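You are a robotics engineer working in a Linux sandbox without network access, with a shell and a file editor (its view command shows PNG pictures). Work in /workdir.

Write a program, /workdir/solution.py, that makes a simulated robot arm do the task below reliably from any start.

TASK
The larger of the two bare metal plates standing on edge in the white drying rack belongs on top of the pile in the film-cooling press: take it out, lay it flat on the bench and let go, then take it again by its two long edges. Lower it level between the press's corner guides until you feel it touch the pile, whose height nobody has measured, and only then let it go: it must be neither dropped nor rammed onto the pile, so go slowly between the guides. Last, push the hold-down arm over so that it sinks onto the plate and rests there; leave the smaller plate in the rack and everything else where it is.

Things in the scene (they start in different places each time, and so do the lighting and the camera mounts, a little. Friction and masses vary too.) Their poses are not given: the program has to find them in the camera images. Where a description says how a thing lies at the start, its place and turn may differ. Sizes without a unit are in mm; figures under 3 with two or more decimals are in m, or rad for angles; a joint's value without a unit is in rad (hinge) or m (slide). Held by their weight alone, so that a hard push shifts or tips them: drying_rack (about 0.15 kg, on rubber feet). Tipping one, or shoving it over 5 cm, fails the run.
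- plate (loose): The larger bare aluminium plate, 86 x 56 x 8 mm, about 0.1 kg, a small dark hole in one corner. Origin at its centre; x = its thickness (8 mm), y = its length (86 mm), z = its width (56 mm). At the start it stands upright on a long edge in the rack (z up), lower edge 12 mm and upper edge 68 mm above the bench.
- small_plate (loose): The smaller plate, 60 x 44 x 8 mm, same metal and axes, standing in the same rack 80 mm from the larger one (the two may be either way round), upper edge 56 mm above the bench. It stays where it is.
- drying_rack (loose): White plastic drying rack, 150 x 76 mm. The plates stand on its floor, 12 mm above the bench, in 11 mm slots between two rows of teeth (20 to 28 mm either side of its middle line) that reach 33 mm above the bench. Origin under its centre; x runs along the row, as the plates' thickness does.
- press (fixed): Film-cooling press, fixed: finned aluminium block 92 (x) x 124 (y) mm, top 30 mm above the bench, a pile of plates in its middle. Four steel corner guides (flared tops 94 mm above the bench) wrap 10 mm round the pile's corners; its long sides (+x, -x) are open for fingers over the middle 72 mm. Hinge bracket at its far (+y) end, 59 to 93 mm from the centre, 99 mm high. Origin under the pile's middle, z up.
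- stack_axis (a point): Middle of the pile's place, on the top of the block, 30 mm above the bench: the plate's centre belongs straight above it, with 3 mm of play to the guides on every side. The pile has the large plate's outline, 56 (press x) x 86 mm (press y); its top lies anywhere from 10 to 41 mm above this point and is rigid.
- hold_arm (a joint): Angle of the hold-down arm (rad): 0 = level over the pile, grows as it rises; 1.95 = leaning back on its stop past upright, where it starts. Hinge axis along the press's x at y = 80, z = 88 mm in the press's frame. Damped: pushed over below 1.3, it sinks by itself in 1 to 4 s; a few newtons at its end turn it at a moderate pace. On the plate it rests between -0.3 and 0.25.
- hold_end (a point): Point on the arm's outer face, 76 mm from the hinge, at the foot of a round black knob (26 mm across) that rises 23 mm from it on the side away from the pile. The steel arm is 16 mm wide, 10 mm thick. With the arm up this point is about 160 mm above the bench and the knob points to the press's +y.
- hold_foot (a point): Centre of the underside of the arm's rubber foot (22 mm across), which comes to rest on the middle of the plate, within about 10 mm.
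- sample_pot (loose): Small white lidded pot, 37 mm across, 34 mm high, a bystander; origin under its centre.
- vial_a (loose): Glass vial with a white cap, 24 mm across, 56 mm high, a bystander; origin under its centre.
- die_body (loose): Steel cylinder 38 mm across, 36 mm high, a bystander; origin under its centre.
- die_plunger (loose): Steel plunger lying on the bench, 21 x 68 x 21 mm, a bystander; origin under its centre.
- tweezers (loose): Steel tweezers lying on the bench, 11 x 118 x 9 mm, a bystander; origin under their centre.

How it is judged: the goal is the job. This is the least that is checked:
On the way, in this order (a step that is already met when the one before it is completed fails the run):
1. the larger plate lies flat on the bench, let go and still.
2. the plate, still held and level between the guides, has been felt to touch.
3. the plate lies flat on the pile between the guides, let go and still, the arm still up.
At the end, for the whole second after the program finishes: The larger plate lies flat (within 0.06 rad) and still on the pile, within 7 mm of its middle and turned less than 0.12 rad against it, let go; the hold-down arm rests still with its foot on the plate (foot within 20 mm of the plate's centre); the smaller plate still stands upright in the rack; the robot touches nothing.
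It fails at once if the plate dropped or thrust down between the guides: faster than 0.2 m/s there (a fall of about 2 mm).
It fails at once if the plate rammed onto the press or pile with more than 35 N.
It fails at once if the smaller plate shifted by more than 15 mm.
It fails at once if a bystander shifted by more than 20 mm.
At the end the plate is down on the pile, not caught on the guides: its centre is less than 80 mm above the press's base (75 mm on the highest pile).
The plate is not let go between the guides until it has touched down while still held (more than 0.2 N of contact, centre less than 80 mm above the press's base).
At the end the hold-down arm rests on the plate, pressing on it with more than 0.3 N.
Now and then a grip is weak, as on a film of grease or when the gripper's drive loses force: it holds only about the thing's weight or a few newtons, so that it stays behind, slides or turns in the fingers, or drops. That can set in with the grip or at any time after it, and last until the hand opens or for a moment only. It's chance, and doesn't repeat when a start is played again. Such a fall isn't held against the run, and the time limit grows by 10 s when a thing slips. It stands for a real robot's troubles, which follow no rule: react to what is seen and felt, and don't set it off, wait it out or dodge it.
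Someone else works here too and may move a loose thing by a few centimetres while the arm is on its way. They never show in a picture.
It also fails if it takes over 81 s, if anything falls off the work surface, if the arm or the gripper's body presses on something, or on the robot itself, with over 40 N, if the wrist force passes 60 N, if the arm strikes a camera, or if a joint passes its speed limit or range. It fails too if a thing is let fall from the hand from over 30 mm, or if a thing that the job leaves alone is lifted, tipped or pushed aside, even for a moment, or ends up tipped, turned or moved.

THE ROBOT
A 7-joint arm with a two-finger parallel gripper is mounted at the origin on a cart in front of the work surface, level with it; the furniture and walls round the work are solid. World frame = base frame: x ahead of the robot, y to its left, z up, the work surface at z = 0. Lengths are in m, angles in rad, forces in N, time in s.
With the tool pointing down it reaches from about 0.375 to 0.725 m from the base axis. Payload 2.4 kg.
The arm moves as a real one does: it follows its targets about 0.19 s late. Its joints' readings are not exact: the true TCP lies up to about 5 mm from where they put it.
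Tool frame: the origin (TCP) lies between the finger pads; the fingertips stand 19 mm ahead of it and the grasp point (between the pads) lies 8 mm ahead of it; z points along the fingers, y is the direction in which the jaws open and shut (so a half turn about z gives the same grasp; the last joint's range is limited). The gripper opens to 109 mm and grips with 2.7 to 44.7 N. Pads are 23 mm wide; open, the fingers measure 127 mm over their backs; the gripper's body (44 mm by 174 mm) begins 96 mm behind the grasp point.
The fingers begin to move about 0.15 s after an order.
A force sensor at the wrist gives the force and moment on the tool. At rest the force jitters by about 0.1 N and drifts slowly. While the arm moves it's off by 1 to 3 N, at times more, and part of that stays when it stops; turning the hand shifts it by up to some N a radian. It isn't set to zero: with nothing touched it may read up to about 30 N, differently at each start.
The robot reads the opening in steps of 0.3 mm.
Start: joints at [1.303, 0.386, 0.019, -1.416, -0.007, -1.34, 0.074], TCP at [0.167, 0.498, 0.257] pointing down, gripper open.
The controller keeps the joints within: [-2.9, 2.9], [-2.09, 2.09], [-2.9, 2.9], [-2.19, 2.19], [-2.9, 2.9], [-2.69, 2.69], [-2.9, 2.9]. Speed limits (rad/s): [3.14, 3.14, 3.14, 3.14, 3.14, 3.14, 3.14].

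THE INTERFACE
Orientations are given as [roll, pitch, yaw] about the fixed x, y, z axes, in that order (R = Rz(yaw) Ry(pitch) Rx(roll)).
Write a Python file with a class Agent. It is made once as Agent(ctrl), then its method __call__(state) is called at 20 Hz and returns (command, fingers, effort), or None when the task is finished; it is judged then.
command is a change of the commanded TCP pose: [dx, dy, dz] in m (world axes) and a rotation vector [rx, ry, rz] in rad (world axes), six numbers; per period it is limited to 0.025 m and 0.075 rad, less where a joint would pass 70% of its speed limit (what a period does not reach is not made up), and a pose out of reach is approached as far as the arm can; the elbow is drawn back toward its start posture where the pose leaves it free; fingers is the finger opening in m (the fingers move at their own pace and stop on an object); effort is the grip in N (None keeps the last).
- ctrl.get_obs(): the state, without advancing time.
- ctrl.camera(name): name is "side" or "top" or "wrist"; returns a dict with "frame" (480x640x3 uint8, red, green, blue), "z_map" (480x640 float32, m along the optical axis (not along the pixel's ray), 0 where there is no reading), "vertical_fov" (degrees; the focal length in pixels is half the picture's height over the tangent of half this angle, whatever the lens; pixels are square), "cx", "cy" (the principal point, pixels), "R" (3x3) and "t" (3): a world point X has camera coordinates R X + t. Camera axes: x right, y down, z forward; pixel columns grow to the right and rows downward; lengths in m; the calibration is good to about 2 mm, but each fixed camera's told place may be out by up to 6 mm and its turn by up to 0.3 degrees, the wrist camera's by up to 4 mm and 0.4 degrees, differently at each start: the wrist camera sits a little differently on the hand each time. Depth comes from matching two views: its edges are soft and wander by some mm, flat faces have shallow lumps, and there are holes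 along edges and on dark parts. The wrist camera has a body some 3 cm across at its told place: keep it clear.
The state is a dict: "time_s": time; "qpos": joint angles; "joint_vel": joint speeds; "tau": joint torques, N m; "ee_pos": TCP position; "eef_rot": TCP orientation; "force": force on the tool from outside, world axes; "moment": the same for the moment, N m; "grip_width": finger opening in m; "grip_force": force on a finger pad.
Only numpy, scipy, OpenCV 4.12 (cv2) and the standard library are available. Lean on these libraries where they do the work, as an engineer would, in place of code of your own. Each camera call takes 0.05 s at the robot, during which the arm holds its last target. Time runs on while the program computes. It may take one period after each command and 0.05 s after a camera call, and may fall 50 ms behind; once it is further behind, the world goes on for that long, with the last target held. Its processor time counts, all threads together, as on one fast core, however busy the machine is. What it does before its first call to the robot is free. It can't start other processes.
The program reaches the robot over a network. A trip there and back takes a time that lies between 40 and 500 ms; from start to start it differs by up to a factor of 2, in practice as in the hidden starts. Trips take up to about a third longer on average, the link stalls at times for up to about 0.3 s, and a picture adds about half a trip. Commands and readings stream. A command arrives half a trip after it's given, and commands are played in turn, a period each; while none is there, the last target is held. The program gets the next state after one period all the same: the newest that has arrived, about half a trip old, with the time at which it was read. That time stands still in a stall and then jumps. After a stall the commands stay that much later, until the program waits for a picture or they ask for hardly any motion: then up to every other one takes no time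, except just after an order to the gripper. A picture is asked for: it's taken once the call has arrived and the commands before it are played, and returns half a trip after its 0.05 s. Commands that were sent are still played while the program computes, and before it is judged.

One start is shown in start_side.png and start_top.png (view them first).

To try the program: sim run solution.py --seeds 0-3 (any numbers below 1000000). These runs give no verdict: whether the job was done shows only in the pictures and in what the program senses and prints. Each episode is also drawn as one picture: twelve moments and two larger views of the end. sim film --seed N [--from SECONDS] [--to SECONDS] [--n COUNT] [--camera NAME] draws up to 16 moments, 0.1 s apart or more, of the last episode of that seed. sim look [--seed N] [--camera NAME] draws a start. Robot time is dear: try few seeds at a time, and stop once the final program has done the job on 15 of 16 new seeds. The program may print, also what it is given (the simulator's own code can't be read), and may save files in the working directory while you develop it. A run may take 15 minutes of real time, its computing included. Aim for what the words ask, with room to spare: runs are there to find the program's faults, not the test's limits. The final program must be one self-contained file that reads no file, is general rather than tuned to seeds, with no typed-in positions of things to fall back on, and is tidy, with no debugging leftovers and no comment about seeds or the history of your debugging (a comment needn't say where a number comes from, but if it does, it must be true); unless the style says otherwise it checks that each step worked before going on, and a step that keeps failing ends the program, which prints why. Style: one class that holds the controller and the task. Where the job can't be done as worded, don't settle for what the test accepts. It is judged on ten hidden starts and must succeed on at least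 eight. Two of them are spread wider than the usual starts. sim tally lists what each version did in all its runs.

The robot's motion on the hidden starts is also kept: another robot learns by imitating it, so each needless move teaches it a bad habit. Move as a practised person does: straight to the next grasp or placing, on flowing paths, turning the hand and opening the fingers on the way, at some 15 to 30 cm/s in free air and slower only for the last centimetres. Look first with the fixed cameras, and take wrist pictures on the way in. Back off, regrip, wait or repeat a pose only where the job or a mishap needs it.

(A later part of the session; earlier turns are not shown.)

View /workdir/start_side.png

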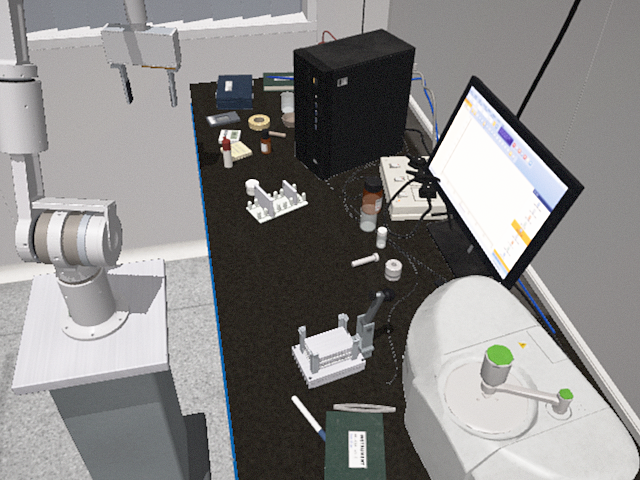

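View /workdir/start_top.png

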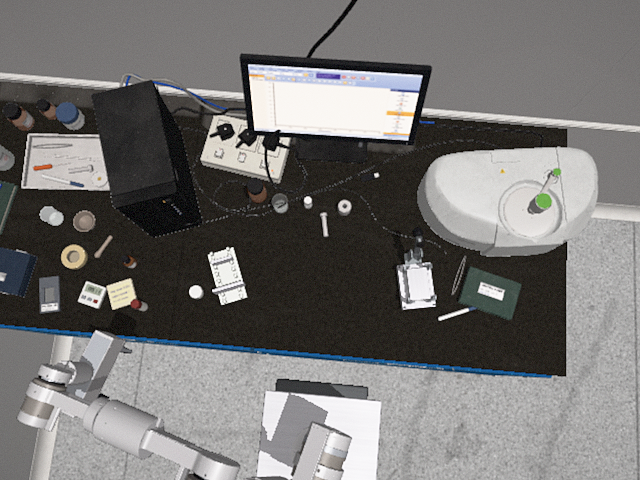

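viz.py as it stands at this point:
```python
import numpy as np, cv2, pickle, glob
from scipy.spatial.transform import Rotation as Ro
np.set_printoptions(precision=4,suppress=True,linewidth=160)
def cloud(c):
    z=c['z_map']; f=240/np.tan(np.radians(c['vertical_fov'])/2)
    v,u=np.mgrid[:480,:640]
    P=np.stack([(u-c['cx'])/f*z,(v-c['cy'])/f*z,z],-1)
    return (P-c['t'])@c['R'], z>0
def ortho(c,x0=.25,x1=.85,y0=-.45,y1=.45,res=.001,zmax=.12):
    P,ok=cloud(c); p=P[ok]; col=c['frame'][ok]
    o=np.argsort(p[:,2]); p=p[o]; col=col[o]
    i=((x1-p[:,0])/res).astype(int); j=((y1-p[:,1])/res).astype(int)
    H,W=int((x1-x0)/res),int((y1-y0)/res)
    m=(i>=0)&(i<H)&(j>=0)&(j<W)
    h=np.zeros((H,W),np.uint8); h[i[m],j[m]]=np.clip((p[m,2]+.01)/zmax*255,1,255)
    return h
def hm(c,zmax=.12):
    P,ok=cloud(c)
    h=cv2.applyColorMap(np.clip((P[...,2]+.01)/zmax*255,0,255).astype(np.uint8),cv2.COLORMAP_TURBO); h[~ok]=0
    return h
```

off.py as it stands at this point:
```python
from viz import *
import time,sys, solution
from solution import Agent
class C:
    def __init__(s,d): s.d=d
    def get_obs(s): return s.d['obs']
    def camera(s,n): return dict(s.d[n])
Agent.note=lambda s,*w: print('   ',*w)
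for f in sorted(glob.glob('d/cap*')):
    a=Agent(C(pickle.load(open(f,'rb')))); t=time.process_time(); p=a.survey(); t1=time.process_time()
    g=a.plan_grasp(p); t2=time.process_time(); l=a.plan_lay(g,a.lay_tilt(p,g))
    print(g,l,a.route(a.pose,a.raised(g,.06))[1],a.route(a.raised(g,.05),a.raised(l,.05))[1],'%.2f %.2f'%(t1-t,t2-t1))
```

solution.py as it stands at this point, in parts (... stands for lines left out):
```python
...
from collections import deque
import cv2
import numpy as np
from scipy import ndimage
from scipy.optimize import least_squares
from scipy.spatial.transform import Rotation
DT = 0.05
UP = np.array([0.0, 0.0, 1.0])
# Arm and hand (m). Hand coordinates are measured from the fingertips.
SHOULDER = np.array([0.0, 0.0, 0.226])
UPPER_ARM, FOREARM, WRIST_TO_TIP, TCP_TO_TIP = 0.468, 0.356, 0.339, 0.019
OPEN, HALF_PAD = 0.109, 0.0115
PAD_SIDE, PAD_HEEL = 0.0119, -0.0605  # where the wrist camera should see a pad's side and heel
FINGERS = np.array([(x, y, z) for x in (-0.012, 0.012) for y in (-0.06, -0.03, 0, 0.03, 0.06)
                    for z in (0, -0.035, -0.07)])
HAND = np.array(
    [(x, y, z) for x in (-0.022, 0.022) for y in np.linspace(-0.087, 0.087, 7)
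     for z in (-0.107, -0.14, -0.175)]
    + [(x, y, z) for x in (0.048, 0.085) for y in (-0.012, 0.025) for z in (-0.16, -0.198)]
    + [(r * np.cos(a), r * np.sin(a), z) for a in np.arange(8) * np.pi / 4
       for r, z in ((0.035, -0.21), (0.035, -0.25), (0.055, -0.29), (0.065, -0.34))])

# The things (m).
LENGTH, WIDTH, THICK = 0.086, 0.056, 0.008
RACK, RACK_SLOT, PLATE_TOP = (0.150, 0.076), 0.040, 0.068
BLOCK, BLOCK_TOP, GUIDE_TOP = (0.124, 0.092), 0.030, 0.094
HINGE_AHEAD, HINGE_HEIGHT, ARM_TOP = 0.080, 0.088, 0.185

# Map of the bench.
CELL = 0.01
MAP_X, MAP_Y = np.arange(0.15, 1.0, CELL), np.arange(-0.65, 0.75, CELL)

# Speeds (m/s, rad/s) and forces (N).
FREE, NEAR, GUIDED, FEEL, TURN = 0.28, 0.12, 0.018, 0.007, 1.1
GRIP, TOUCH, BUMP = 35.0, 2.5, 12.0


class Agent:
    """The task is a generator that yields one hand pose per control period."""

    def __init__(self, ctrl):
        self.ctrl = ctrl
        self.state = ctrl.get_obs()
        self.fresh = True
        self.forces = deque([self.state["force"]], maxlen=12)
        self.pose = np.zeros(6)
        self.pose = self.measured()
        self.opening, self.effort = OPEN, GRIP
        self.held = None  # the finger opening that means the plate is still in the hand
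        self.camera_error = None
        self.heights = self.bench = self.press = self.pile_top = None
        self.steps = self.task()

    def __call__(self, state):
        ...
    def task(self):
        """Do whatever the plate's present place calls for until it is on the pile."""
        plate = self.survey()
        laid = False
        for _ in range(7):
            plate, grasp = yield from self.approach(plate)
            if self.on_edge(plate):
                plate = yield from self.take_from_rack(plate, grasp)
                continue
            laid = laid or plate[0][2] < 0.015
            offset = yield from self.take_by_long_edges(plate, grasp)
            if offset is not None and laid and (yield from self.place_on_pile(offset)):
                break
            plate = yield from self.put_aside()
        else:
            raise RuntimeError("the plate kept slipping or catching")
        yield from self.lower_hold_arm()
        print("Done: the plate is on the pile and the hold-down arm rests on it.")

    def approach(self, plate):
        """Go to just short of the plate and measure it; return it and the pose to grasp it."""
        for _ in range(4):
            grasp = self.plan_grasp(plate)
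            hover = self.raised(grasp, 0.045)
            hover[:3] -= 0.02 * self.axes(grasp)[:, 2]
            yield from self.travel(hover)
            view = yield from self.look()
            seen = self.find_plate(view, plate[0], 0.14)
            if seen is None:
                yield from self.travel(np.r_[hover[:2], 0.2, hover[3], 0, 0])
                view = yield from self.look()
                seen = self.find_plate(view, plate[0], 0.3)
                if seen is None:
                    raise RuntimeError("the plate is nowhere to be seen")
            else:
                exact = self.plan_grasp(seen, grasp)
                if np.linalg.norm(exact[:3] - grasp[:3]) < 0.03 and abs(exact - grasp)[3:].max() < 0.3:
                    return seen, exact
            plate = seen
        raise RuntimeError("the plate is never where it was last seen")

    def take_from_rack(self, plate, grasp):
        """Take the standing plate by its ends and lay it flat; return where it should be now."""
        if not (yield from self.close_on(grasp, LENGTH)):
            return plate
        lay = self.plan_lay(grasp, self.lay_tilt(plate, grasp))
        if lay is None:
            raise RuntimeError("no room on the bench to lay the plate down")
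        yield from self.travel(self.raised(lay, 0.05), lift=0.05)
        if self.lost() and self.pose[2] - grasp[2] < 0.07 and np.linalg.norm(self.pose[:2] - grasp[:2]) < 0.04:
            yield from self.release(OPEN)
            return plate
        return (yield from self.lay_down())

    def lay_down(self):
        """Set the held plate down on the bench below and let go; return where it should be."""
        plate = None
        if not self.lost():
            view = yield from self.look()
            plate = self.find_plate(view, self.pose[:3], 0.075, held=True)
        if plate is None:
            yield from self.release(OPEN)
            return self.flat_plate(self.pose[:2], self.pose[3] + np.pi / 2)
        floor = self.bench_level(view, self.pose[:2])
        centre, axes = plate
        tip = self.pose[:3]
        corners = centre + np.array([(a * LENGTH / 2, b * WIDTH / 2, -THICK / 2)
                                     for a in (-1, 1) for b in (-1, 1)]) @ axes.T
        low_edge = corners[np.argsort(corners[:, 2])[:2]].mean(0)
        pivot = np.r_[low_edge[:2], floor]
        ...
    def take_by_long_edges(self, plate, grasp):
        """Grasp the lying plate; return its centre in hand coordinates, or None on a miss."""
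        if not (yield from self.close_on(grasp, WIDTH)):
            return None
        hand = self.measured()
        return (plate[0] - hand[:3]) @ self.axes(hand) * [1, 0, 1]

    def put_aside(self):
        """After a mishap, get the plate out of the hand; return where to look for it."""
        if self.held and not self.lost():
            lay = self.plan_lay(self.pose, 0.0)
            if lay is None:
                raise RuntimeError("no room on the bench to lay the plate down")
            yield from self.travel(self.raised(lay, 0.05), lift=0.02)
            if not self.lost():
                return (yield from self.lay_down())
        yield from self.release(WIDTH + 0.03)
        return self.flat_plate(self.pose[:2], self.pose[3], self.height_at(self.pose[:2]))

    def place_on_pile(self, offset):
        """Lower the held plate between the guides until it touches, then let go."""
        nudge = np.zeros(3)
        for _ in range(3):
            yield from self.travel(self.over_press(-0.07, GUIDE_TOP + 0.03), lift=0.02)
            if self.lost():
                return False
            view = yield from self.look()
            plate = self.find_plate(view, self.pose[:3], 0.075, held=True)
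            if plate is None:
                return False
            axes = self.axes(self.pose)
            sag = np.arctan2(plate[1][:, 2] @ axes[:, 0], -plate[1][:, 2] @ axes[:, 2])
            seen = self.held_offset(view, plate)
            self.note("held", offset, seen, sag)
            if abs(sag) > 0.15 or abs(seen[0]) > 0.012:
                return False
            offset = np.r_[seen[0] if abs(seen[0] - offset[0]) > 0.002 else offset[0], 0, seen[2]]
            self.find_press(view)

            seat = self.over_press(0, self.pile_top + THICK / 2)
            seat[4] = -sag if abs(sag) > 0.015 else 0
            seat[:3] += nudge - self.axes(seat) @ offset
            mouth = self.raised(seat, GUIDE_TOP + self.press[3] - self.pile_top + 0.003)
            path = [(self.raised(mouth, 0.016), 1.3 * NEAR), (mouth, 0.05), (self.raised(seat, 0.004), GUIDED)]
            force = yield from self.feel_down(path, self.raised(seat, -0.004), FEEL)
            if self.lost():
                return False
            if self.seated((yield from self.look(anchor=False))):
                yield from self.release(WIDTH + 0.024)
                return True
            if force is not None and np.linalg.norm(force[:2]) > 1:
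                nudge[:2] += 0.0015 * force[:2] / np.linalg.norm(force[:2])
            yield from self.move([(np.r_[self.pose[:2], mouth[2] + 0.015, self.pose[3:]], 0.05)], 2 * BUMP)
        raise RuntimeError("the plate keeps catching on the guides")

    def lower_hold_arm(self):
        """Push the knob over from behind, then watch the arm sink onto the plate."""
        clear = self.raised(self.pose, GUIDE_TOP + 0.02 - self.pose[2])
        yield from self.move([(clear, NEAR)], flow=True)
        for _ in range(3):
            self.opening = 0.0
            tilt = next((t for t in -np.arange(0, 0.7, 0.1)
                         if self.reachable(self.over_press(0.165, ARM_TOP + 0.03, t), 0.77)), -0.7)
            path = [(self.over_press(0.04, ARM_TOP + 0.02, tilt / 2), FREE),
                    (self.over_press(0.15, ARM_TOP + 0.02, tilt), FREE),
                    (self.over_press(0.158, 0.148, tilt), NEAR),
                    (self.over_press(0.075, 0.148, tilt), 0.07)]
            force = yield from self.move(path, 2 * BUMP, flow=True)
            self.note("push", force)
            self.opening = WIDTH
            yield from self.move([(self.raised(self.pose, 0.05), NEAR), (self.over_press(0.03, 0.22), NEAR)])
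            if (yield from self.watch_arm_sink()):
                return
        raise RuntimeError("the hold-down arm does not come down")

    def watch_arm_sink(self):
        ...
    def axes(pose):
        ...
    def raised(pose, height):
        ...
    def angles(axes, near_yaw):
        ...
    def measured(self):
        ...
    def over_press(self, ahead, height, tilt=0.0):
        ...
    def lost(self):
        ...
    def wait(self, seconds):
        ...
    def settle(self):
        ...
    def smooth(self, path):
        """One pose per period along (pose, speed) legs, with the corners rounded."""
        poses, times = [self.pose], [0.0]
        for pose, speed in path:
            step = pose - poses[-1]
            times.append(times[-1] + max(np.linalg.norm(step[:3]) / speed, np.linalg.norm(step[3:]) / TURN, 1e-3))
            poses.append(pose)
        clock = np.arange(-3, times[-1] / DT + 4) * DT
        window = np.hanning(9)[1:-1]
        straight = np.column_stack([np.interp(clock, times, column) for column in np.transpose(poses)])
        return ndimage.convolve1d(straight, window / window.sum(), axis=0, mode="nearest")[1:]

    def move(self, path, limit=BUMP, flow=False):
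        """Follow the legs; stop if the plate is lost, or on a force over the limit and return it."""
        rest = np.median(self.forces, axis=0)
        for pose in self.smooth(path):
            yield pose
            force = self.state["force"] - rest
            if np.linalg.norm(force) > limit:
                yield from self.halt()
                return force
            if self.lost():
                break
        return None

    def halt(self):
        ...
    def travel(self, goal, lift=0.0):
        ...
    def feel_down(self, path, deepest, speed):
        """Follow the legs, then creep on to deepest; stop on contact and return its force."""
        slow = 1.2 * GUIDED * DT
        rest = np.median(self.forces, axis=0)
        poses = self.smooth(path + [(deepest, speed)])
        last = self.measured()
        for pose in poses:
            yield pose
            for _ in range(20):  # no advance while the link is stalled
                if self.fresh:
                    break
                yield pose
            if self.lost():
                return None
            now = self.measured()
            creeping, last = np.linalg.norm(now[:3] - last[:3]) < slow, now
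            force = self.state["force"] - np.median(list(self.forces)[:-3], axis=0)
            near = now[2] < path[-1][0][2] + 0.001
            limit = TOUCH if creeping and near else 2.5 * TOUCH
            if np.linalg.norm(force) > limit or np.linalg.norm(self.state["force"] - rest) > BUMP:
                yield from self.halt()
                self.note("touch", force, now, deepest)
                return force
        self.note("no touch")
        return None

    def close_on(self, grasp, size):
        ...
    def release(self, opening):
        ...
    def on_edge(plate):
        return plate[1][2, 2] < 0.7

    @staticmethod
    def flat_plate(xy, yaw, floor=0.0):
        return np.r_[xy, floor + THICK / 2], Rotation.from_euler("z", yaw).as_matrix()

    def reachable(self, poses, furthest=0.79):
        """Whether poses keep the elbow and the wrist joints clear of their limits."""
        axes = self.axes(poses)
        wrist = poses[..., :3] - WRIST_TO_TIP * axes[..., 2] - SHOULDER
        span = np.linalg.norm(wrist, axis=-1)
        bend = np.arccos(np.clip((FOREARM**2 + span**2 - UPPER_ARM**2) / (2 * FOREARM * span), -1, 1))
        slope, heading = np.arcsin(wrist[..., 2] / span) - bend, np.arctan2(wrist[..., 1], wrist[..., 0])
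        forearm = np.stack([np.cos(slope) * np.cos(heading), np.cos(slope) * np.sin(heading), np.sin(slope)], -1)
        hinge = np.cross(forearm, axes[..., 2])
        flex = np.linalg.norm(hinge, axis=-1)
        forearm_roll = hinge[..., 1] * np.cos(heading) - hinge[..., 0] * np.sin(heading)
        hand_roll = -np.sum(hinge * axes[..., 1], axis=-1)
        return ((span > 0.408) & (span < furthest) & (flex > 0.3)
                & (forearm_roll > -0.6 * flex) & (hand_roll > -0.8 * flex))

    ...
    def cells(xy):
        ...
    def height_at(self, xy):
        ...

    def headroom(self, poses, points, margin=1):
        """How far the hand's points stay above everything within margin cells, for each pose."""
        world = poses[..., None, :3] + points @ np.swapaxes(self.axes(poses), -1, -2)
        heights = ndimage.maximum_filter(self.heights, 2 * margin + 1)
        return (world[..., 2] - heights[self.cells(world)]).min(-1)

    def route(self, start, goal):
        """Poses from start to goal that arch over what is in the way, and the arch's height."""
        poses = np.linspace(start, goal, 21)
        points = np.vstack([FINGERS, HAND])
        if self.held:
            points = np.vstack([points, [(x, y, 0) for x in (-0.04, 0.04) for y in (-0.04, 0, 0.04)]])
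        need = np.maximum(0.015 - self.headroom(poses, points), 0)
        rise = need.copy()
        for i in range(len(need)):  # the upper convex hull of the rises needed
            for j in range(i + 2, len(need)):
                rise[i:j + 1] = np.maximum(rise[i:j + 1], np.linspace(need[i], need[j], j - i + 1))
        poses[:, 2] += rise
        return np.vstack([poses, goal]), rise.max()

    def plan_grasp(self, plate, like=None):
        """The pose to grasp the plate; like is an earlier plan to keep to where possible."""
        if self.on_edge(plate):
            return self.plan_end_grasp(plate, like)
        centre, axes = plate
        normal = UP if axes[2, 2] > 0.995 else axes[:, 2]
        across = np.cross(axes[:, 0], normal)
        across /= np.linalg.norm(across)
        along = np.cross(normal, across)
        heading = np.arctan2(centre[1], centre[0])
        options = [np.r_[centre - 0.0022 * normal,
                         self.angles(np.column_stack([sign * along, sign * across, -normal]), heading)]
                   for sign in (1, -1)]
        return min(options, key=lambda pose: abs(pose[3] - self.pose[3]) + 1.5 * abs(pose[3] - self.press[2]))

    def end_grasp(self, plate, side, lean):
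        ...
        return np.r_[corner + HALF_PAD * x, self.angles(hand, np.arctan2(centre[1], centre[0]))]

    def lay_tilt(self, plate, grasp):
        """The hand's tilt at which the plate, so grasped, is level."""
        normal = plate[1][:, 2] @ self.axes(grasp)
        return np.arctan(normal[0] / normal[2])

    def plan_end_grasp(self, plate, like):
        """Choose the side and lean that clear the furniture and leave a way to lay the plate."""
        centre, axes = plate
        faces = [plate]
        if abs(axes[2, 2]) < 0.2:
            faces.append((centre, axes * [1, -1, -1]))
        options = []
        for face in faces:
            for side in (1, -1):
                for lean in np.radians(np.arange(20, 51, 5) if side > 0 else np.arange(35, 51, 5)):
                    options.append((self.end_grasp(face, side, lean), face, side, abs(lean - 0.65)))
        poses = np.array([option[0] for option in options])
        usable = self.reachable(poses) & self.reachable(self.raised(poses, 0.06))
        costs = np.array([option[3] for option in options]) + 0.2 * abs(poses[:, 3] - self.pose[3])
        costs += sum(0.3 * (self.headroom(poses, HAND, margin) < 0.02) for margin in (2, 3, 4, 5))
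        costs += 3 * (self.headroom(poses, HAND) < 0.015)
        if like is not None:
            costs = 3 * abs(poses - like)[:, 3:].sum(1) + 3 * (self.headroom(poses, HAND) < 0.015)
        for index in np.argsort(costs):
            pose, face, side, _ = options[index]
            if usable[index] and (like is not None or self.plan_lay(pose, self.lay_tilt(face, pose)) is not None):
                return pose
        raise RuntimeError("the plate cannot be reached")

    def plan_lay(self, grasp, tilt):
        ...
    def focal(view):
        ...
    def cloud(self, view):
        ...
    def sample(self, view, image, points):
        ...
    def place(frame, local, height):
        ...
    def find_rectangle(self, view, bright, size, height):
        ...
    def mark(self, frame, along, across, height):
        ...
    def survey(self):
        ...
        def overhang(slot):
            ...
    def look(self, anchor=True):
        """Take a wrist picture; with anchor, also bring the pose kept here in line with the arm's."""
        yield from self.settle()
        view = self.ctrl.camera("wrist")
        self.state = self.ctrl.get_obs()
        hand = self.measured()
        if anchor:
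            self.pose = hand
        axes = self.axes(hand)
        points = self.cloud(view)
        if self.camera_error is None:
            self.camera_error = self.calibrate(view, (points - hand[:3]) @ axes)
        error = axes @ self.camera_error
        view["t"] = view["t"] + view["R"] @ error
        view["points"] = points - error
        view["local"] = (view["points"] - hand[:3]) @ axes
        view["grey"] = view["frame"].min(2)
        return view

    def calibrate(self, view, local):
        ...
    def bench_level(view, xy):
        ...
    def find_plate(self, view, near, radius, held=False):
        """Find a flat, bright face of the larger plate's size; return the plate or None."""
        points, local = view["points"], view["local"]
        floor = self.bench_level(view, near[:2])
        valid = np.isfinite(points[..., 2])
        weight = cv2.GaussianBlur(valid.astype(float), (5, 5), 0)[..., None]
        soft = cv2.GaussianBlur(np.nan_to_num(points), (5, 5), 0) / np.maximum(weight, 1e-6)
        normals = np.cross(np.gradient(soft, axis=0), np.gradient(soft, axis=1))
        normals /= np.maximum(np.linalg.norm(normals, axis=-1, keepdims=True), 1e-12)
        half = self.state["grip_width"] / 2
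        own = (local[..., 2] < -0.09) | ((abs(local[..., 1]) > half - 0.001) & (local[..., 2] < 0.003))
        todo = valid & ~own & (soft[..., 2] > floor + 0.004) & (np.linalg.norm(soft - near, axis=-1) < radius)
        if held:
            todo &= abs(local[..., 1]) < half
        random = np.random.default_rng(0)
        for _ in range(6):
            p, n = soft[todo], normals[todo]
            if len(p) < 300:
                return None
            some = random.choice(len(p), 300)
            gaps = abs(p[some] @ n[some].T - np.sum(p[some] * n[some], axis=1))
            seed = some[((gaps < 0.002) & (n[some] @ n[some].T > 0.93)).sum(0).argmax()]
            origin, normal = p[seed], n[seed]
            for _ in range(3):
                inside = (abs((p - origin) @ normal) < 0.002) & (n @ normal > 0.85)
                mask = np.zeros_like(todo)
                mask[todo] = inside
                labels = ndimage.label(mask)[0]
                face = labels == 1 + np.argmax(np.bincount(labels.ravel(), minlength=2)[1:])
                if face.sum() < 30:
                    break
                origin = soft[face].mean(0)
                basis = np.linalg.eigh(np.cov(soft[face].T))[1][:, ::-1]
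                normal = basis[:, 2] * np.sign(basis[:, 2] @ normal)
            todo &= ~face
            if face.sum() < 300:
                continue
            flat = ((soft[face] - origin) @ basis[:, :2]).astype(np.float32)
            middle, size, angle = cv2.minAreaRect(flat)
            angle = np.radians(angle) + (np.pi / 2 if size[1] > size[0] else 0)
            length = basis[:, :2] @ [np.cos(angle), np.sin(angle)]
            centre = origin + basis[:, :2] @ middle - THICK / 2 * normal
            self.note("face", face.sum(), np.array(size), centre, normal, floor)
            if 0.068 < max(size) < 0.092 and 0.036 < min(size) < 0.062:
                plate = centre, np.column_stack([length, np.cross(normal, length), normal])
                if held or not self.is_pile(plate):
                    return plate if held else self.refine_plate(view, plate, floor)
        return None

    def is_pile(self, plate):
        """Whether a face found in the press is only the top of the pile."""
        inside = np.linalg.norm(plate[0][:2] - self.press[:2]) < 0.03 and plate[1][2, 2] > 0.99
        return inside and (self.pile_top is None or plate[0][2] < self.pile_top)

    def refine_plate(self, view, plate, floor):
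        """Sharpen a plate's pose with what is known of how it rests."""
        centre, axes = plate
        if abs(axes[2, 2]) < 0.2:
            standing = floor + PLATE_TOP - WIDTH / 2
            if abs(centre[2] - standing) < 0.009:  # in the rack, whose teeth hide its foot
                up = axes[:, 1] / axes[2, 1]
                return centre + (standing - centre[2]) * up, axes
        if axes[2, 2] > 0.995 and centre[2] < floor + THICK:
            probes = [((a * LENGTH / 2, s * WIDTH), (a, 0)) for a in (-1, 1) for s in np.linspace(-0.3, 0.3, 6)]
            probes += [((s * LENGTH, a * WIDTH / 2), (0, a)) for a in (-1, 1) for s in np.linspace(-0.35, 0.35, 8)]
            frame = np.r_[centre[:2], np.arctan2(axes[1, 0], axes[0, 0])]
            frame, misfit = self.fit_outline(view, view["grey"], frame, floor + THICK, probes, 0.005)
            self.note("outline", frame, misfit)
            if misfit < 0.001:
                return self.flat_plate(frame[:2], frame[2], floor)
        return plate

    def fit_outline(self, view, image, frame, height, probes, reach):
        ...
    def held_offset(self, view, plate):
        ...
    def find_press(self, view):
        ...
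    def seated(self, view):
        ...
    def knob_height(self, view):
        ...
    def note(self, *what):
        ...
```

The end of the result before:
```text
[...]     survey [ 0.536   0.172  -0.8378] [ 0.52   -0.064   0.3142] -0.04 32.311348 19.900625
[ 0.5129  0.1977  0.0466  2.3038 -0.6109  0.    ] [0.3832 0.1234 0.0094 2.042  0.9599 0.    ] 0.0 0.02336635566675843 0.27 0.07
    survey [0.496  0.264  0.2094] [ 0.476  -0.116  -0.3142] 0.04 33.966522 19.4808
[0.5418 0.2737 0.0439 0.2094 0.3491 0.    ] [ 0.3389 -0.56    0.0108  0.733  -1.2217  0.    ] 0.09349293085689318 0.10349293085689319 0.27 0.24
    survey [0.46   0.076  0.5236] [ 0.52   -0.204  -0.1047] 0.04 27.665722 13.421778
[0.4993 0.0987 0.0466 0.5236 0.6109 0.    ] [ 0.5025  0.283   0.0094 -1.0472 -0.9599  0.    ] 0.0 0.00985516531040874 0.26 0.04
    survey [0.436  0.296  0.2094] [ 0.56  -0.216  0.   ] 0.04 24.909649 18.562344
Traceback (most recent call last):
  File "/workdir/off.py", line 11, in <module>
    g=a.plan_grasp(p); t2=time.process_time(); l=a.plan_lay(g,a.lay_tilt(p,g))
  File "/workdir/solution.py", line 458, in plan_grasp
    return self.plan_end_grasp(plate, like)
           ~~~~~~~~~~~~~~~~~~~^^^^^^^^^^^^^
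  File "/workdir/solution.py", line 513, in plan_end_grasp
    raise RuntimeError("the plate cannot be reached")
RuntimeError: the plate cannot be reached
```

```bash
cd /workdir; cat > off2.py <<'E'
from viz import *
from solution import *
class C:
    def __init__(s,d): s.d=d
    def get_obs(s): return s.d['obs']
    def camera(s,n): return dict(s.d[n])
ims=[]
for k in (3,5,2):
    a=Agent(C(pickle.load(open(sorted(glob.glob('d/cap*'))[k],'rb')))); p=a.survey()
    h=cv2.applyColorMap(np.clip(a.heights/.2*255,0,255).astype(np.uint8),cv2.COLORMAP_TURBO); h[~a.bench]=255
    ims.append(cv2.resize(h[::-1,::-1],None,fx=6,fy=6,interpolation=cv2.INTER_NEAREST))
    for face in (p,(p[0],p[1]*[1,-1,-1])):
      for side in (1,-1):
        for l in (20,30,40,50):
            g=a.end_grasp(face,side,np.radians(l))
            if abs(g[3])<1.6: print(k,g,a.reachable(g),a.headroom(g,HAND).round(3),a.headroom(g,HAND,3).round(3),a.plan_lay(g,a.lay_tilt(face,g)))
cv2.imwrite('m.png',np.vstack(ims))
for t in (-1.1,-.95,-.78):
  for yaw in (-2.3,-2,-1.57,-1.2,1.2,1.57,2,2.3): print(t,yaw,a.reachable(np.array([[x,0.05,.01,yaw,t,0] for x in np.arange(.34,.6,.02)])).astype(int))
E
OMP_NUM_THREADS=1 python3 off2.py
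```

View /workdir/m.png

```text
3 [0.5418 0.2737 0.0439 0.2094 0.3491 0.    ] True -0.138 -0.207 [ 0.3389 -0.56    0.0108  0.733  -1.2217  0.    ]
3 [0.541  0.2736 0.0458 0.2094 0.5236 0.    ] True -0.183 -0.217 None
3 [0.5398 0.2733 0.0474 0.2094 0.6981 0.    ] False -0.224 -0.229 None
3 [0.5384 0.273  0.0488 0.2094 0.8727 0.    ] False -0.239 -0.244 None
3 [ 0.5285  0.2709  0.0439  0.2094 -0.3491 -0.    ] True 0.069 0.069 None
3 [ 0.5293  0.2711  0.0458  0.2094 -0.5236 -0.    ] False 0.059 0.059 None
3 [ 0.5304  0.2713  0.0474  0.2094 -0.6981  0.    ] False 0.047 0.047 None
3 [ 0.5318  0.2716  0.0488  0.2094 -0.8727 -0.    ] False 0.033 0.033 None
5 [0.4818 0.3057 0.0439 0.2094 0.3491 0.    ] True 0.025 -0.144 None
5 [0.481  0.3056 0.0458 0.2094 0.5236 0.    ] True -0.119 -0.189 None
5 [0.4798 0.3053 0.0474 0.2094 0.6981 0.    ] True -0.176 -0.23 None
5 [0.4784 0.305  0.0488 0.2094 0.8727 0.    ] False -0.217 -0.245 None
5 [ 0.4685  0.3029  0.0439  0.2094 -0.3491 -0.    ] True 0.069 0.069 None
5 [ 0.4693  0.3031  0.0458  0.2094 -0.5236 -0.    ] False 0.059 0.059 [ 0.4908 -0.015   0.01    1.5184  1.0472  0.    ]
5 [ 0.4704  0.3033  0.0474  0.2094 -0.6981  0.    ] False 0.047 0.047 None
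5 [ 0.4718  0.3036  0.0488  0.2094 -0.8727 -0.    ] False 0.033 0.033 None
2 [ 0.5138  0.1967  0.0439 -0.8378  0.3491  0.    ] True 0.069 0.069 None
2 [ 0.5132  0.1973  0.0458 -0.8378  0.5236  0.    ] True 0.059 0.059 [ 0.5     0.3411  0.01   -0.8378 -1.0472  0.    ]
2 [ 0.5125  0.1982  0.0474 -0.8378  0.6981  0.    ] True 0.047 0.047 [ 0.4974  0.3382  0.0088 -0.576  -0.8727  0.    ]
2 [ 0.5115  0.1992  0.0488 -0.8378  0.8727  0.    ] True 0.02 -0.074 [ 0.4957  0.3346  0.0074 -0.3142 -0.6981  0.    ]
2 [ 0.5047  0.2068  0.0439 -0.8378 -0.3491 -0.    ] True 0.084 0.069 None
2 [ 0.5052  0.2062  0.0458 -0.8378 -0.5236  0.    ] True 0.081 0.059 [ 0.3531  0.1753  0.01   -1.3614  1.0472  0.    ]
2 [ 0.506   0.2053  0.0474 -0.8378 -0.6981 -0.    ] True 0.076 0.076 [ 0.3531  0.1753  0.0088 -1.3614  0.8727  0.    ]
2 [ 0.507   0.2042  0.0488 -0.8378 -0.8727 -0.    ] True 0.101 0.066 [ 0.3731  0.1153  0.0074 -1.3614  0.6981  0.    ]
-1.1 -2.3 [0 0 0 0 0 0 0 0 0 0 0 0 0]
-1.1 -2 [0 0 0 0 0 0 0 0 0 0 0 0 1]
-1.1 -1.57 [0 0 0 0 0 0 0 0 0 0 0 0 1]
-1.1 -1.2 [0 0 0 0 0 0 0 0 0 0 0 0 0]
-1.1 1.2 [0 0 0 0 0 0 0 0 0 0 0 0 0]
-1.1 1.57 [0 0 0 0 0 0 0 0 0 0 0 0 0]
-1.1 2 [0 0 0 0 0 0 0 0 0 0 0 0 1]
-1.1 2.3 [0 0 0 0 0 0 0 0 0 0 0 0 0]
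-0.95 -2.3 [0 0 0 0 0 0 0 0 0 0 0 0 0]
-0.95 -2 [0 0 0 0 0 0 0 0 0 0 0 0 1]
-0.95 -1.57 [0 0 0 0 0 0 0 0 0 0 0 1 1]
-0.95 -1.2 [0 0 0 0 0 0 0 0 0 0 0 0 0]
-0.95 1.2 [0 0 0 0 0 0 0 0 0 0 0 0 0]
-0.95 1.57 [0 0 0 0 0 0 0 0 0 0 0 0 1]
-0.95 2 [0 0 0 0 0 0 0 0 0 0 0 0 1]
-0.95 2.3 [0 0 0 0 0 0 0 0 0 0 0 0 0]
-0.78 -2.3 [0 0 0 0 0 0 0 0 0 0 0 0 0]
-0.78 -2 [0 0 0 0 0 0 0 0 0 0 0 0 1]
-0.78 -1.57 [0 0 0 0 0 0 0 0 0 1 1 1 1]
-0.78 -1.2 [0 0 0 0 0 0 0 0 0 0 1 1 1]
-0.78 1.2 [0 0 0 0 0 0 0 0 0 0 0 1 1]
-0.78 1.57 [0 0 0 0 0 0 0 0 0 1 1 1 1]
-0.78 2 [0 0 0 0 0 0 0 0 0 0 0 1 1]
-0.78 2.3 [0 0 0 0 0 0 0 0 0 0 0 0 0]
```

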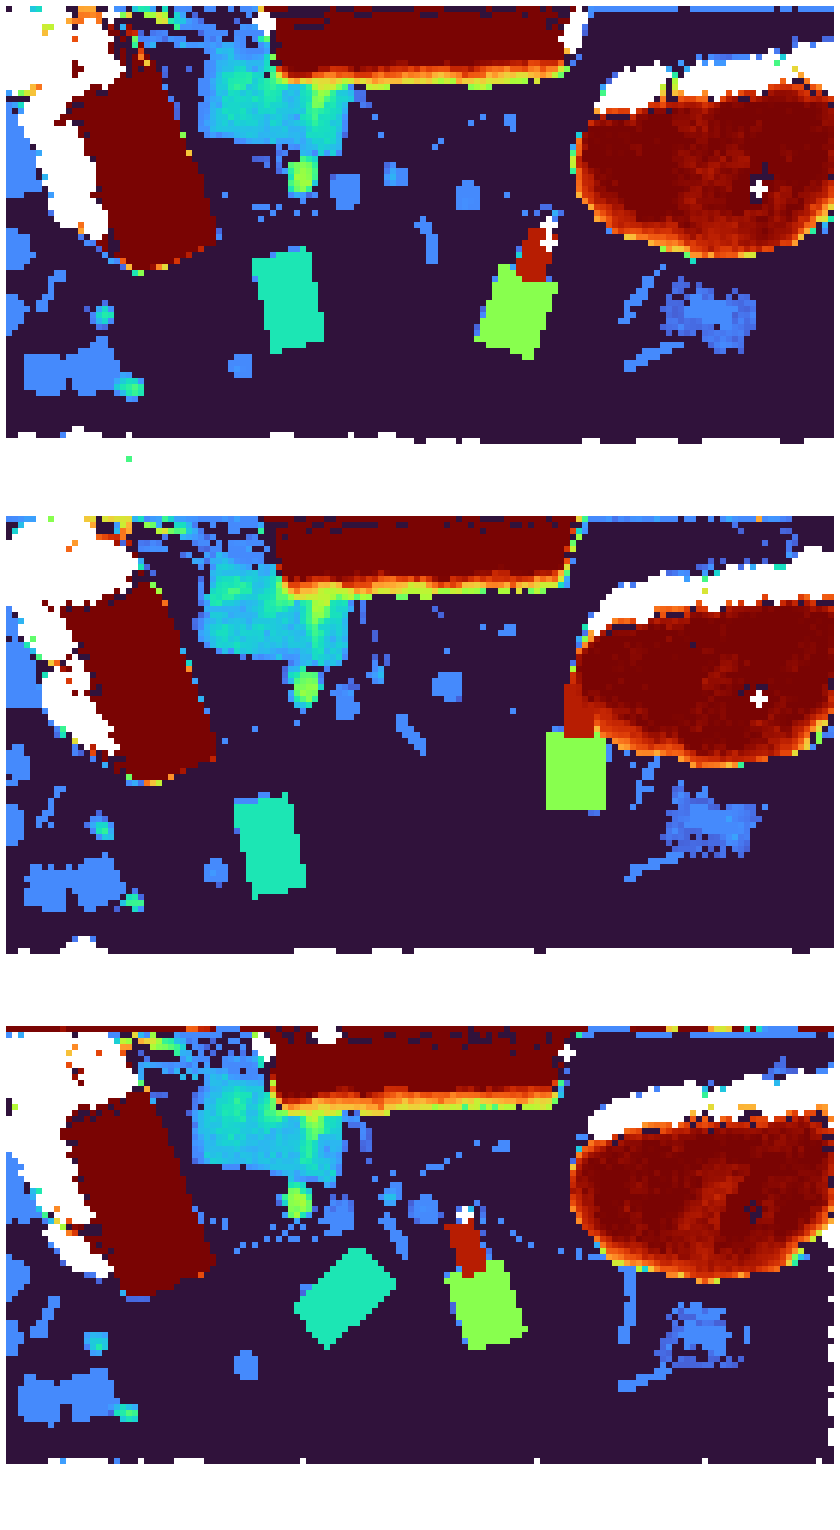

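```bash
cd /workdir; cat > ed.py <<'E'
import re
def method(s,name,new):
    m=re.search(r'(    @staticmethod\n)?    def %s\(.*?(?=\n    (def |@staticmethod|# ---))'%name,s,re.S)
    assert m,name
    return s[:m.start()]+new.lstrip('\n')+s[m.end()+(0 if new else 1):]
def rep(s,a,b):
    assert s.count(a)==1,(s.count(a),a)
    return s.replace(a,b)
E
python3 - <<'E'
from ed import *
s=open('solution.py').read()
s=method(s,'take_from_rack','''
    def take_from_rack(self, plate, grasp):
        """Take the standing plate by its ends and lay it flat; return where it should be now."""
        if not (yield from self.close_on(grasp, LENGTH)):
            return plate
        lay = self.plan_lay(grasp, self.level_tilt(plate, grasp))
        if lay is None:
            raise RuntimeError("no room on the bench to lay the plate down")
        # The way down is an arc about the plate's free edge, so that the plate rolls flat in the
        # lightened grip, however far it hangs down.
        ahead = -np.array([np.cos(lay[3]), np.sin(lay[3]), 0, 0, 0, 0])
        arc = [self.raised(lay + ROLL_RADIUS * (1 - np.cos(a)) * ahead, ROLL_RADIUS * np.sin(a) + 0.006)
               for a in np.radians([60, 40, 20, 0])]
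        yield from self.travel(self.raised(arc[0], 0.022), lift=0.05, flow=True)
        if not self.lost():
            self.effort = LIGHT_GRIP
            path = list(zip(arc, (NEAR, 0.08, 0.06, 0.045)))
            yield from self.feel_down(path, self.raised(lay, -0.008), 2 * FEEL)
        elif np.linalg.norm(self.measured()[:2] - grasp[:2]) < 0.02:
            yield from self.release(OPEN)
            return plate
        yield from self.release(OPEN)
        return self.flat_plate((self.pose + 0.012 * ahead)[:2], lay[3] + np.pi / 2)
''')
s=method(s,'lay_down','')
s=method(s,'put_aside','''
    def put_aside(self):
        """After a mishap, get the plate out of the hand; return where to look for it."""
        if self.held and not self.lost():
            lay = self.plan_lay(self.pose, 0.0)
            if lay is None:
                raise RuntimeError("no room on the bench to lay the plate down")
            yield from self.travel(self.raised(lay, 0.05), lift=0.02, flow=True)
            if not self.lost():
                self.effort = LIGHT_GRIP
                yield from self.feel_down([(self.raised(lay, 0.012), 0.06)], self.raised(lay, -0.008), 2 * FEEL)
        yield from self.release(WIDTH + 0.03)
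        return self.flat_plate(self.pose[:2], self.pose[3], self.height_at(self.pose[:2]))
''')
s=method(s,'end_grasp','''
    def end_grasp(self, plate, lean):
        """The grasp by the plate's ends, the wrist leaning out of its plane away from the camera.

        One corner of each pad ends flush with the plate's far face, which will be its underside.
        """
        centre, axes = plate
        normal = axes[:, 2]
        length = np.cross(UP, normal)
        up = np.cross(normal, length / np.linalg.norm(length))
        z = -np.cos(lean) * up - np.sin(lean) * normal
        x = np.sin(lean) * up - np.cos(lean) * normal
        corner = centre - THICK / 2 * normal + 2 * HALF_PAD * np.sin(lean) * up
        hand = np.column_stack([x, np.cross(z, x), z])
        return np.r_[corner - HALF_PAD * x, self.angles(hand, np.arctan2(centre[1], centre[0]))]
''')
s=method(s,'lay_tilt','''
    def level_tilt(self, plate, grasp):
        """The hand's tilt at which the plate, so grasped, would be level."""
        return np.arccos(abs(plate[1][:, 2] @ self.axes(grasp)[:, 2]))
''')
s=method(s,'plan_end_grasp','''
    def plan_end_grasp(self, plate, like):
        """Lean the hand as far as the arm's reach and the furniture allow."""
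        centre, axes = plate
        leans = np.radians(np.arange(0, 36, 2.5))
        poses = np.array([self.end_grasp(face, lean)
                          for face in (plate, (centre, axes * [1, -1, -1])) for lean in leans])
        costs = -np.tile(leans, 2) + 0.5 * abs(poses[:, 3] - np.arctan2(centre[1], centre[0]))
        costs += sum(0.3 * (self.headroom(poses, HAND, margin) < 0.02) for margin in range(4))
        if like is not None:
            costs += 1.5 * abs(poses - like)[:, 3:].sum(1)
        costs[~self.reachable(poses, wrist_roll=np.pi / 2)] = np.inf
        if costs.min() == np.inf:
            raise RuntimeError("the plate cannot be reached")
        return poses[costs.argmin()]
''')
s=rep(s,'def reachable(self, poses, furthest=0.79)','def reachable(self, poses, furthest=0.79, wrist_roll=2.2)')
s=rep(s,'(forearm_roll > -0.6 * flex)','(forearm_roll > np.cos(wrist_roll) * flex)')
s=method(s,'plan_lay','''
    def plan_lay(self, grasp, level_tilt):
        """The handiest pose that lays the plate on a free patch of bench, or None."""
        room = ndimage.distance_transform_edt(self.bench & (self.heights < 0.01)) * CELL
        i, j = np.nonzero(room[::2, ::2] >= 0.07)
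        spots, room = np.column_stack([MAP_X[2 * i], MAP_Y[2 * j]]), room[2 * i, 2 * j]
        upright = np.column_stack([spots, np.zeros(len(spots)), np.arctan2(spots[:, 1], spots[:, 0]),
                                   np.zeros((len(spots), 2))])
        detour = (np.linalg.norm(spots - grasp[:2], axis=1)
                  + np.linalg.norm(spots - self.over_press(-0.07, 0)[:2], axis=1))
        costs = 4 * detour + 25 * np.maximum(0.11 - room, 0) + np.where(self.reachable(upright), 0, np.inf)
        tilts = np.unique(np.minimum(level_tilt, np.radians([35, 45, 55])))
        index, yaw, tilt = (grid.ravel() for grid in np.meshgrid(
            np.argsort(costs)[:60], np.radians(np.arange(-135, 136, 15)), tilts))
        poses = np.column_stack([spots[index] + 0.015 * np.sign(tilt)[:, None] * np.c_[np.cos(yaw), np.sin(yaw)],
                                 self.floor + HALF_PAD * np.sin(tilt), yaw, tilt, np.zeros(len(yaw))])
        # The next grasp is across the plate, and should face the way the press does.
        next_yaw = yaw + (np.pi / 2 if level_tilt else 0)
        next_yaw = self.press[2] + (next_yaw - self.press[2] + np.pi / 2) % np.pi - np.pi / 2
        turns = abs(yaw - grasp[3]) + abs(next_yaw - yaw) + abs(next_yaw - self.press[2])
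        costs = costs[index] + 0.25 * turns + 1.5 * (level_tilt - tilt)
        costs += sum(0.3 * (self.headroom(poses, HAND, margin) < 0.02) for margin in (3, 5))
        costs[(self.headroom(poses, HAND, 2) < 0.015) | ~self.reachable(poses)] = np.inf
        choice, lowest = None, np.inf
        for k in np.argsort(costs)[:60]:
            if costs[k] >= lowest:
                break
            there, rise = self.route(self.raised(grasp, 0.05), self.raised(poses[k], 0.06))
            away, more = self.route(self.raised(poses[k], 0.02), np.r_[poses[k, :2], 0.065, next_yaw[k], 0, 0])
            cost = costs[k] + 6 * (rise + more)
            if cost < lowest and self.reachable(np.vstack([there, away]), wrist_roll=2.5).all():
                choice, lowest = poses[k], cost
        self.note("lay", choice, level_tilt, lowest)
        return choice
''')
s=method(s,'route','''
    def route(self, start, goal):
        """Poses from start to goal that arch over what is in the way, and the arch's height."""
        poses = np.linspace(start, goal, 21)
        room = self.headroom(poses, np.vstack([FINGERS, HAND]))
        if self.held:
            below = 0.04 if self.held == LENGTH else 0.0
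            room = np.minimum(room, self.headroom(poses * [1, 1, 1, 1, 0, 0], CARRIED) - below)
        need = np.maximum(0.015 - room, 0)
        rise = need.copy()
        for i in np.nonzero(need)[0]:  # the upper convex hull of the rises needed
            rise[:i + 1] = np.maximum(rise[:i + 1], np.linspace(need[0], need[i], i + 1))
            for j in [*np.nonzero(need)[0], len(need) - 1]:
                if j > i:
                    rise[i:j + 1] = np.maximum(rise[i:j + 1], np.linspace(need[i], need[j], j - i + 1))
        poses[:, 2] += rise
        return np.vstack([poses, goal]), rise.max()
''')
s=rep(s,'HAND = np.array(\n','CARRIED = np.array([(x, y, 0) for x in np.linspace(-0.04, 0.04, 4) for y in np.linspace(-0.04, 0.04, 4)])\nHAND = np.array(\n')
s=rep(s,'GRIP, TOUCH, BUMP = 35.0, 2.5, 12.0','GRIP, LIGHT_GRIP, TOUCH, BUMP = 35.0, 7.0, 2.5, 12.0')
s=rep(s,'BLOCK, BLOCK_TOP,','ROLL_RADIUS = 0.04  # from the pads to the free edge of the plate held by its ends\nBLOCK, BLOCK_TOP,')
s=rep(s,'        self.steps =','        self.floor = 0.0  # the height at which the wrist camera last saw the bench\n        self.queue = []  # legs still to be followed, ahead of the next move\n        self.steps =')
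s=rep(s,'''        poses, times = [self.pose], [0.0]
        for pose, speed in path:''','''        path, self.queue = self.queue + path, []
        poses, times = [self.pose], [0.0]
        for pose, speed in path:''')
s=rep(s,'def move(self, path, limit=BUMP, flow=False)','def move(self, path, limit=BUMP)')
s=method(s,'travel','''
    def travel(self, goal, lift=0.0, flow=False):
        """Go to a pose through free air, first rising by lift; with flow, as the start of the next move."""
        if np.linalg.norm(goal - self.pose) < 0.002:
            return
        if self.held is None and self.pose[2] < 0.03:
            lift = max(lift, 0.02)
        start = self.raised(self.pose, lift)
        path = [(start, 1.3 * NEAR)] + [(pose, FREE) for pose in self.route(start, goal)[0]]
        if flow:
            self.queue = path
        elif (yield from self.move(path, 1.5 * BUMP)) is not None:
            raise RuntimeError("the hand ran into something")
''')
s=rep(s,'''        yield from self.move([(clear, NEAR)], flow=True)
''','''        yield from self.move([(clear, NEAR)])
''')
s=rep(s,'2 * BUMP, flow=True)','2 * BUMP)')
s=rep(s,'''            seen = self.find_plate(view, plate[0], 0.14)''','''            seen = self.find_standing_plate(view, plate[0]) or self.find_plate(view, plate[0], 0.14)''')
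s=rep(s,'''                seen = self.find_plate(view, plate[0], 0.3)''','''                seen = self.find_standing_plate(view, plate[0]) or self.find_plate(view, plate[0], 0.3)''')
s=rep(s,'''        view["grey"] = view["frame"].min(2)
''','''        view["grey"] = view["frame"].min(2)
        self.floor = self.bench_level(view, hand[:2])
''')
s=rep(s,'''        floor = self.bench_level(view, near[:2])
''','''        floor = self.floor
''')
s=rep(s,'''    def is_pile(self''','''    def find_standing_plate(self, view, near):
        """Find the larger plate upright in the rack by its upper edge; return it or None."""
        points = view["points"]
        top = self.floor + PLATE_TOP
        ridge = (abs(points[..., 2] - top) < 0.008) & (np.linalg.norm(points[..., :2] - near[:2], axis=-1) < 0.18)
        ridge &= view["grey"][::2, ::2] > 70
        labels, count = ndimage.label(ndimage.binary_dilation(ridge))
        for label in 1 + np.nonzero(np.bincount(labels[ridge], minlength=count + 1)[1:] > 80)[0]:
            xy = points[ridge & (labels == label), :2]
            across, along = np.linalg.eigh(np.cov(xy.T))[1].T
            low, high = np.quantile((xy - xy.mean(0)) @ np.c_[along, across], [0.01, 0.99], axis=0)
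            self.note("ridge", high - low, len(xy))
            if not (0.072 < high[0] - low[0] < 0.094 and high[1] - low[1] < 0.014):
                continue
            frame = np.r_[xy.mean(0) + (low[0] + high[0]) / 2 * along, np.arctan2(along[1], along[0])]
            # Its ends stand out against the bench; of its sides, the one facing away from the camera does.
            camera = -view["R"].T @ view["t"]
            away = np.sign((frame[:2] - camera[:2]) @ [-along[1], along[0]])
            probes = [((a * LENGTH / 2, s), (a, 0)) for a in (-1, 1) for s in (-0.002, 0, 0.002)]
            probes += [((a * s, away * THICK / 2), (0, away)) for a in (-1, 1) for s in (0.038, 0.0395, 0.041)]
            sharp, misfit = self.fit_outline(view, view["grey"], frame, top, probes, 0.004)
            self.note("standing", frame, sharp - frame, misfit, self.floor)
            if misfit < 0.0005 and np.linalg.norm(sharp[:2] - frame[:2]) < 0.004 and abs(sharp[2] - frame[2]) < 0.06:
                frame = sharp
            return np.r_[frame[:2], top - WIDTH / 2], Rotation.from_euler("z", frame[2]).as_matrix()[:, [0, 2, 1]]
        return None

    def is_pile(self''')
s=rep(s,'''        if abs(axes[2, 2]) < 0.2:
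            standing = floor + PLATE_TOP - WIDTH / 2
            if abs(centre[2] - standing) < 0.009:  # in the rack, whose teeth hide its foot
                up = axes[:, 1] / axes[2, 1]
                return centre + (standing - centre[2]) * up, axes
''','')
# flow: effort changes inside the joined move
s=rep(s,'''        yield from self.travel(self.raised(arc[0], 0.022), lift=0.05, flow=True)
        if not self.lost():
            self.effort = LIGHT_GRIP
            path = list(zip(arc, (NEAR, 0.08, 0.06, 0.045)))
            yield from self.feel_down(path, self.raised(lay, -0.008), 2 * FEEL)
        elif np.linalg.norm(self.measured()[:2] - grasp[:2]) < 0.02:
            yield from self.release(OPEN)
            return plate
        yield from self.release(OPEN)
''','''        path = self.legs_to(self.raised(arc[0], 0.022), lift=0.05) + list(zip(arc, (NEAR, 0.08, 0.06, 0.045)))
        yield from self.set_down(path, lay)
        yield from self.release(OPEN)
        if np.linalg.norm(self.measured()[:2] - grasp[:2]) < 0.02:
            return plate
''')
s=rep(s,'''            yield from self.travel(self.raised(lay, 0.05), lift=0.02, flow=True)
            if not self.lost():
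                self.effort = LIGHT_GRIP
                yield from self.feel_down([(self.raised(lay, 0.012), 0.06)], self.raised(lay, -0.008), 2 * FEEL)
''','''            path = self.legs_to(self.raised(lay, 0.05), lift=0.02) + [(self.raised(lay, 0.012), 0.06)]
            yield from self.set_down(path, lay)
''')
s=method(s,'travel','''
    def legs_to(self, goal, lift=0.0):
        """Legs to a pose through free air, first rising by lift."""
        start = self.raised(self.pose, lift)
        return [(start, 1.3 * NEAR)] + [(pose, FREE) for pose in self.route(start, goal)[0]]

    def travel(self, goal):
        """Go to a pose through free air, first getting clear of the bench."""
        if np.linalg.norm(goal - self.pose) < 0.002:
            return
        path = self.legs_to(goal, lift=0.02 if self.pose[2] < 0.03 else 0.0)
        if (yield from self.move(path, 1.5 * BUMP)) is not None:
            raise RuntimeError("the hand ran into something")

    def set_down(self, path, lay):
        """Carry the plate along the legs and on down to the bench, easing the grip at the end."""
        for pose in self.feel_down(path, self.raised(lay, -0.008), 2 * FEEL):
            if np.linalg.norm(pose[:3] - lay[:3]) < 0.06:
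                self.effort = LIGHT_GRIP
            yield pose
''')
s=rep(s,'GUIDE_TOP + 0.03), lift=0.02)','GUIDE_TOP + 0.03))')
s=rep(s,'        path, self.queue = self.queue + path, []\n','')
s=rep(s,'        self.queue = []  # legs still to be followed, ahead of the next move\n','')
s=rep(s,'''            near = now[2] < path[-1][0][2] + 0.001
            limit = TOUCH if creeping and near else 2.5 * TOUCH
            if np.linalg.norm(force) > limit or np.linalg.norm(self.state["force"] - rest) > BUMP:''','''            near = now[2] < path[-1][0][2] + 0.001
            limit = TOUCH if creeping and near else 2.5 * TOUCH if creeping else BUMP
            if np.linalg.norm(force) > limit or np.linalg.norm(self.state["force"] - rest) > 1.5 * BUMP:''')
open('solution.py','w').write(s)
s=open('off.py').read().replace('lay_tilt','level_tilt'); open('off.py','w').write(s)
E
OMP_NUM_THREADS=1 python3 off.py | grep -v '  lay'
cat > dev.py <<'E'
import sys, os, pickle, time
sys.path.insert(0,'/workdir')
import numpy as np, solution
np.set_printoptions(precision=4,suppress=True,linewidth=200)
class Rec:
    def __init__(s,c): s.c=c; s.pics=[]
    def get_obs(s): return s.c.get_obs()
    def camera(s,n):
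        v=s.c.camera(n); s.pics.append(dict(v,name=n,obs=s.c.get_obs())); return v
class Agent(solution.Agent):
    def __init__(s,ctrl):
        super().__init__(Rec(ctrl)); s.log=[]; s.tag='%d'%round(abs(s.state['force'][0])*1000); print('tag',s.tag)
        s.saved=False
    def note(s,*w): print('%.2f'%s.state['time_s'],*[round(x,4) if isinstance(x,float) else x for x in w])
    def __call__(s,st):
        try: r=super().__call__(st)
        except Exception:
            s.save(); raise
        s.log.append((st,s.pose.copy(),s.measured(),s.opening,s.effort))
        if r is None: s.save()
        return r
    def save(s): pickle.dump((s.log,s.ctrl.pics),open('/workdir/d/run_%s.pkl'%s.tag,'wb'))
E
```

```text
    survey [ 0.572   0.272  -0.2094] [ 0.528 -0.128  0.   ] 0.04 32.439377 19.903671
[ 0.6058  0.2648  0.0466 -0.2094 -0.6109  0.    ] [0.503  0.0375 0.0081 0.5236 0.7854 0.    ] 0.0 0.003922280324686653 0.20 0.01
    survey [0.54   0.26   0.1047] [ 0.48   -0.172  -0.2094] 0.04 31.457361 19.195469
[ 0.5736  0.2635  0.0453  0.1047 -0.48    0.    ] [0.4606 0.0206 0.0081 0.7854 0.7854 0.    ] 0.0 0.008104562116354921 0.20 0.01
    survey [ 0.536   0.172  -0.8378] [ 0.52   -0.064   0.3142] -0.04 32.311348 19.900625
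[ 0.5056  0.2058  0.0466 -0.8378 -0.6109 -0.    ] [0.3825 0.103  0.0094 2.0944 0.9599 0.    ] 0.0 0.007075589368322935 0.31 0.01
    survey [0.496  0.264  0.2094] [ 0.476  -0.116  -0.3142] 0.04 33.966522 19.4808
[ 0.5286  0.2709  0.0444  0.2094 -0.3927  0.    ] [0.4645 0.0739 0.0081 0.2618 0.7854 0.    ] 0.0 0.016547721993910885 0.19 0.01
    survey [0.46   0.076  0.5236] [ 0.52   -0.204  -0.1047] 0.04 27.665722 13.421778
[ 0.4887  0.0926  0.0439  0.5236 -0.3491  0.    ] [ 0.563  -0.0625  0.0081  0.5236  0.7854  0.    ] 0.0 0.019293954078674277 0.20 0.01
    survey [0.436  0.296  0.2094] [ 0.56  -0.216  0.   ] 0.04 24.909649 18.562344
[ 0.4688  0.303   0.0449  0.2094 -0.4363  0.    ] [ 0.43   -0.035   0.0094  1.5708  0.9599  0.    ] 0.0 0.0011718729901404046 0.21 0.01
    survey [ 0.508   0.124  -0.3142] [ 0.52   -0.1    -0.2094] -0.04 31.24709 18.913477
[ 0.4635  0.1385  0.0439 -0.3142 -0.3491  0.    ] [ 0.3575 -0.203   0.0081 -1.0472  0.7854  0.    ] 0.0 0.04288152914197395 0.22 0.01
    survey [ 0.512   0.22   -0.2094] [ 0.528  -0.264   0.2094] 0.04 28.472088 19.790293
[ 0.5458  0.2128  0.0466 -0.2094 -0.6109  0.    ] [ 0.45    0.055   0.0094 -1.5708  0.9599  0.    ] 0.0 0.007075589368322935 0.21 0.01
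```

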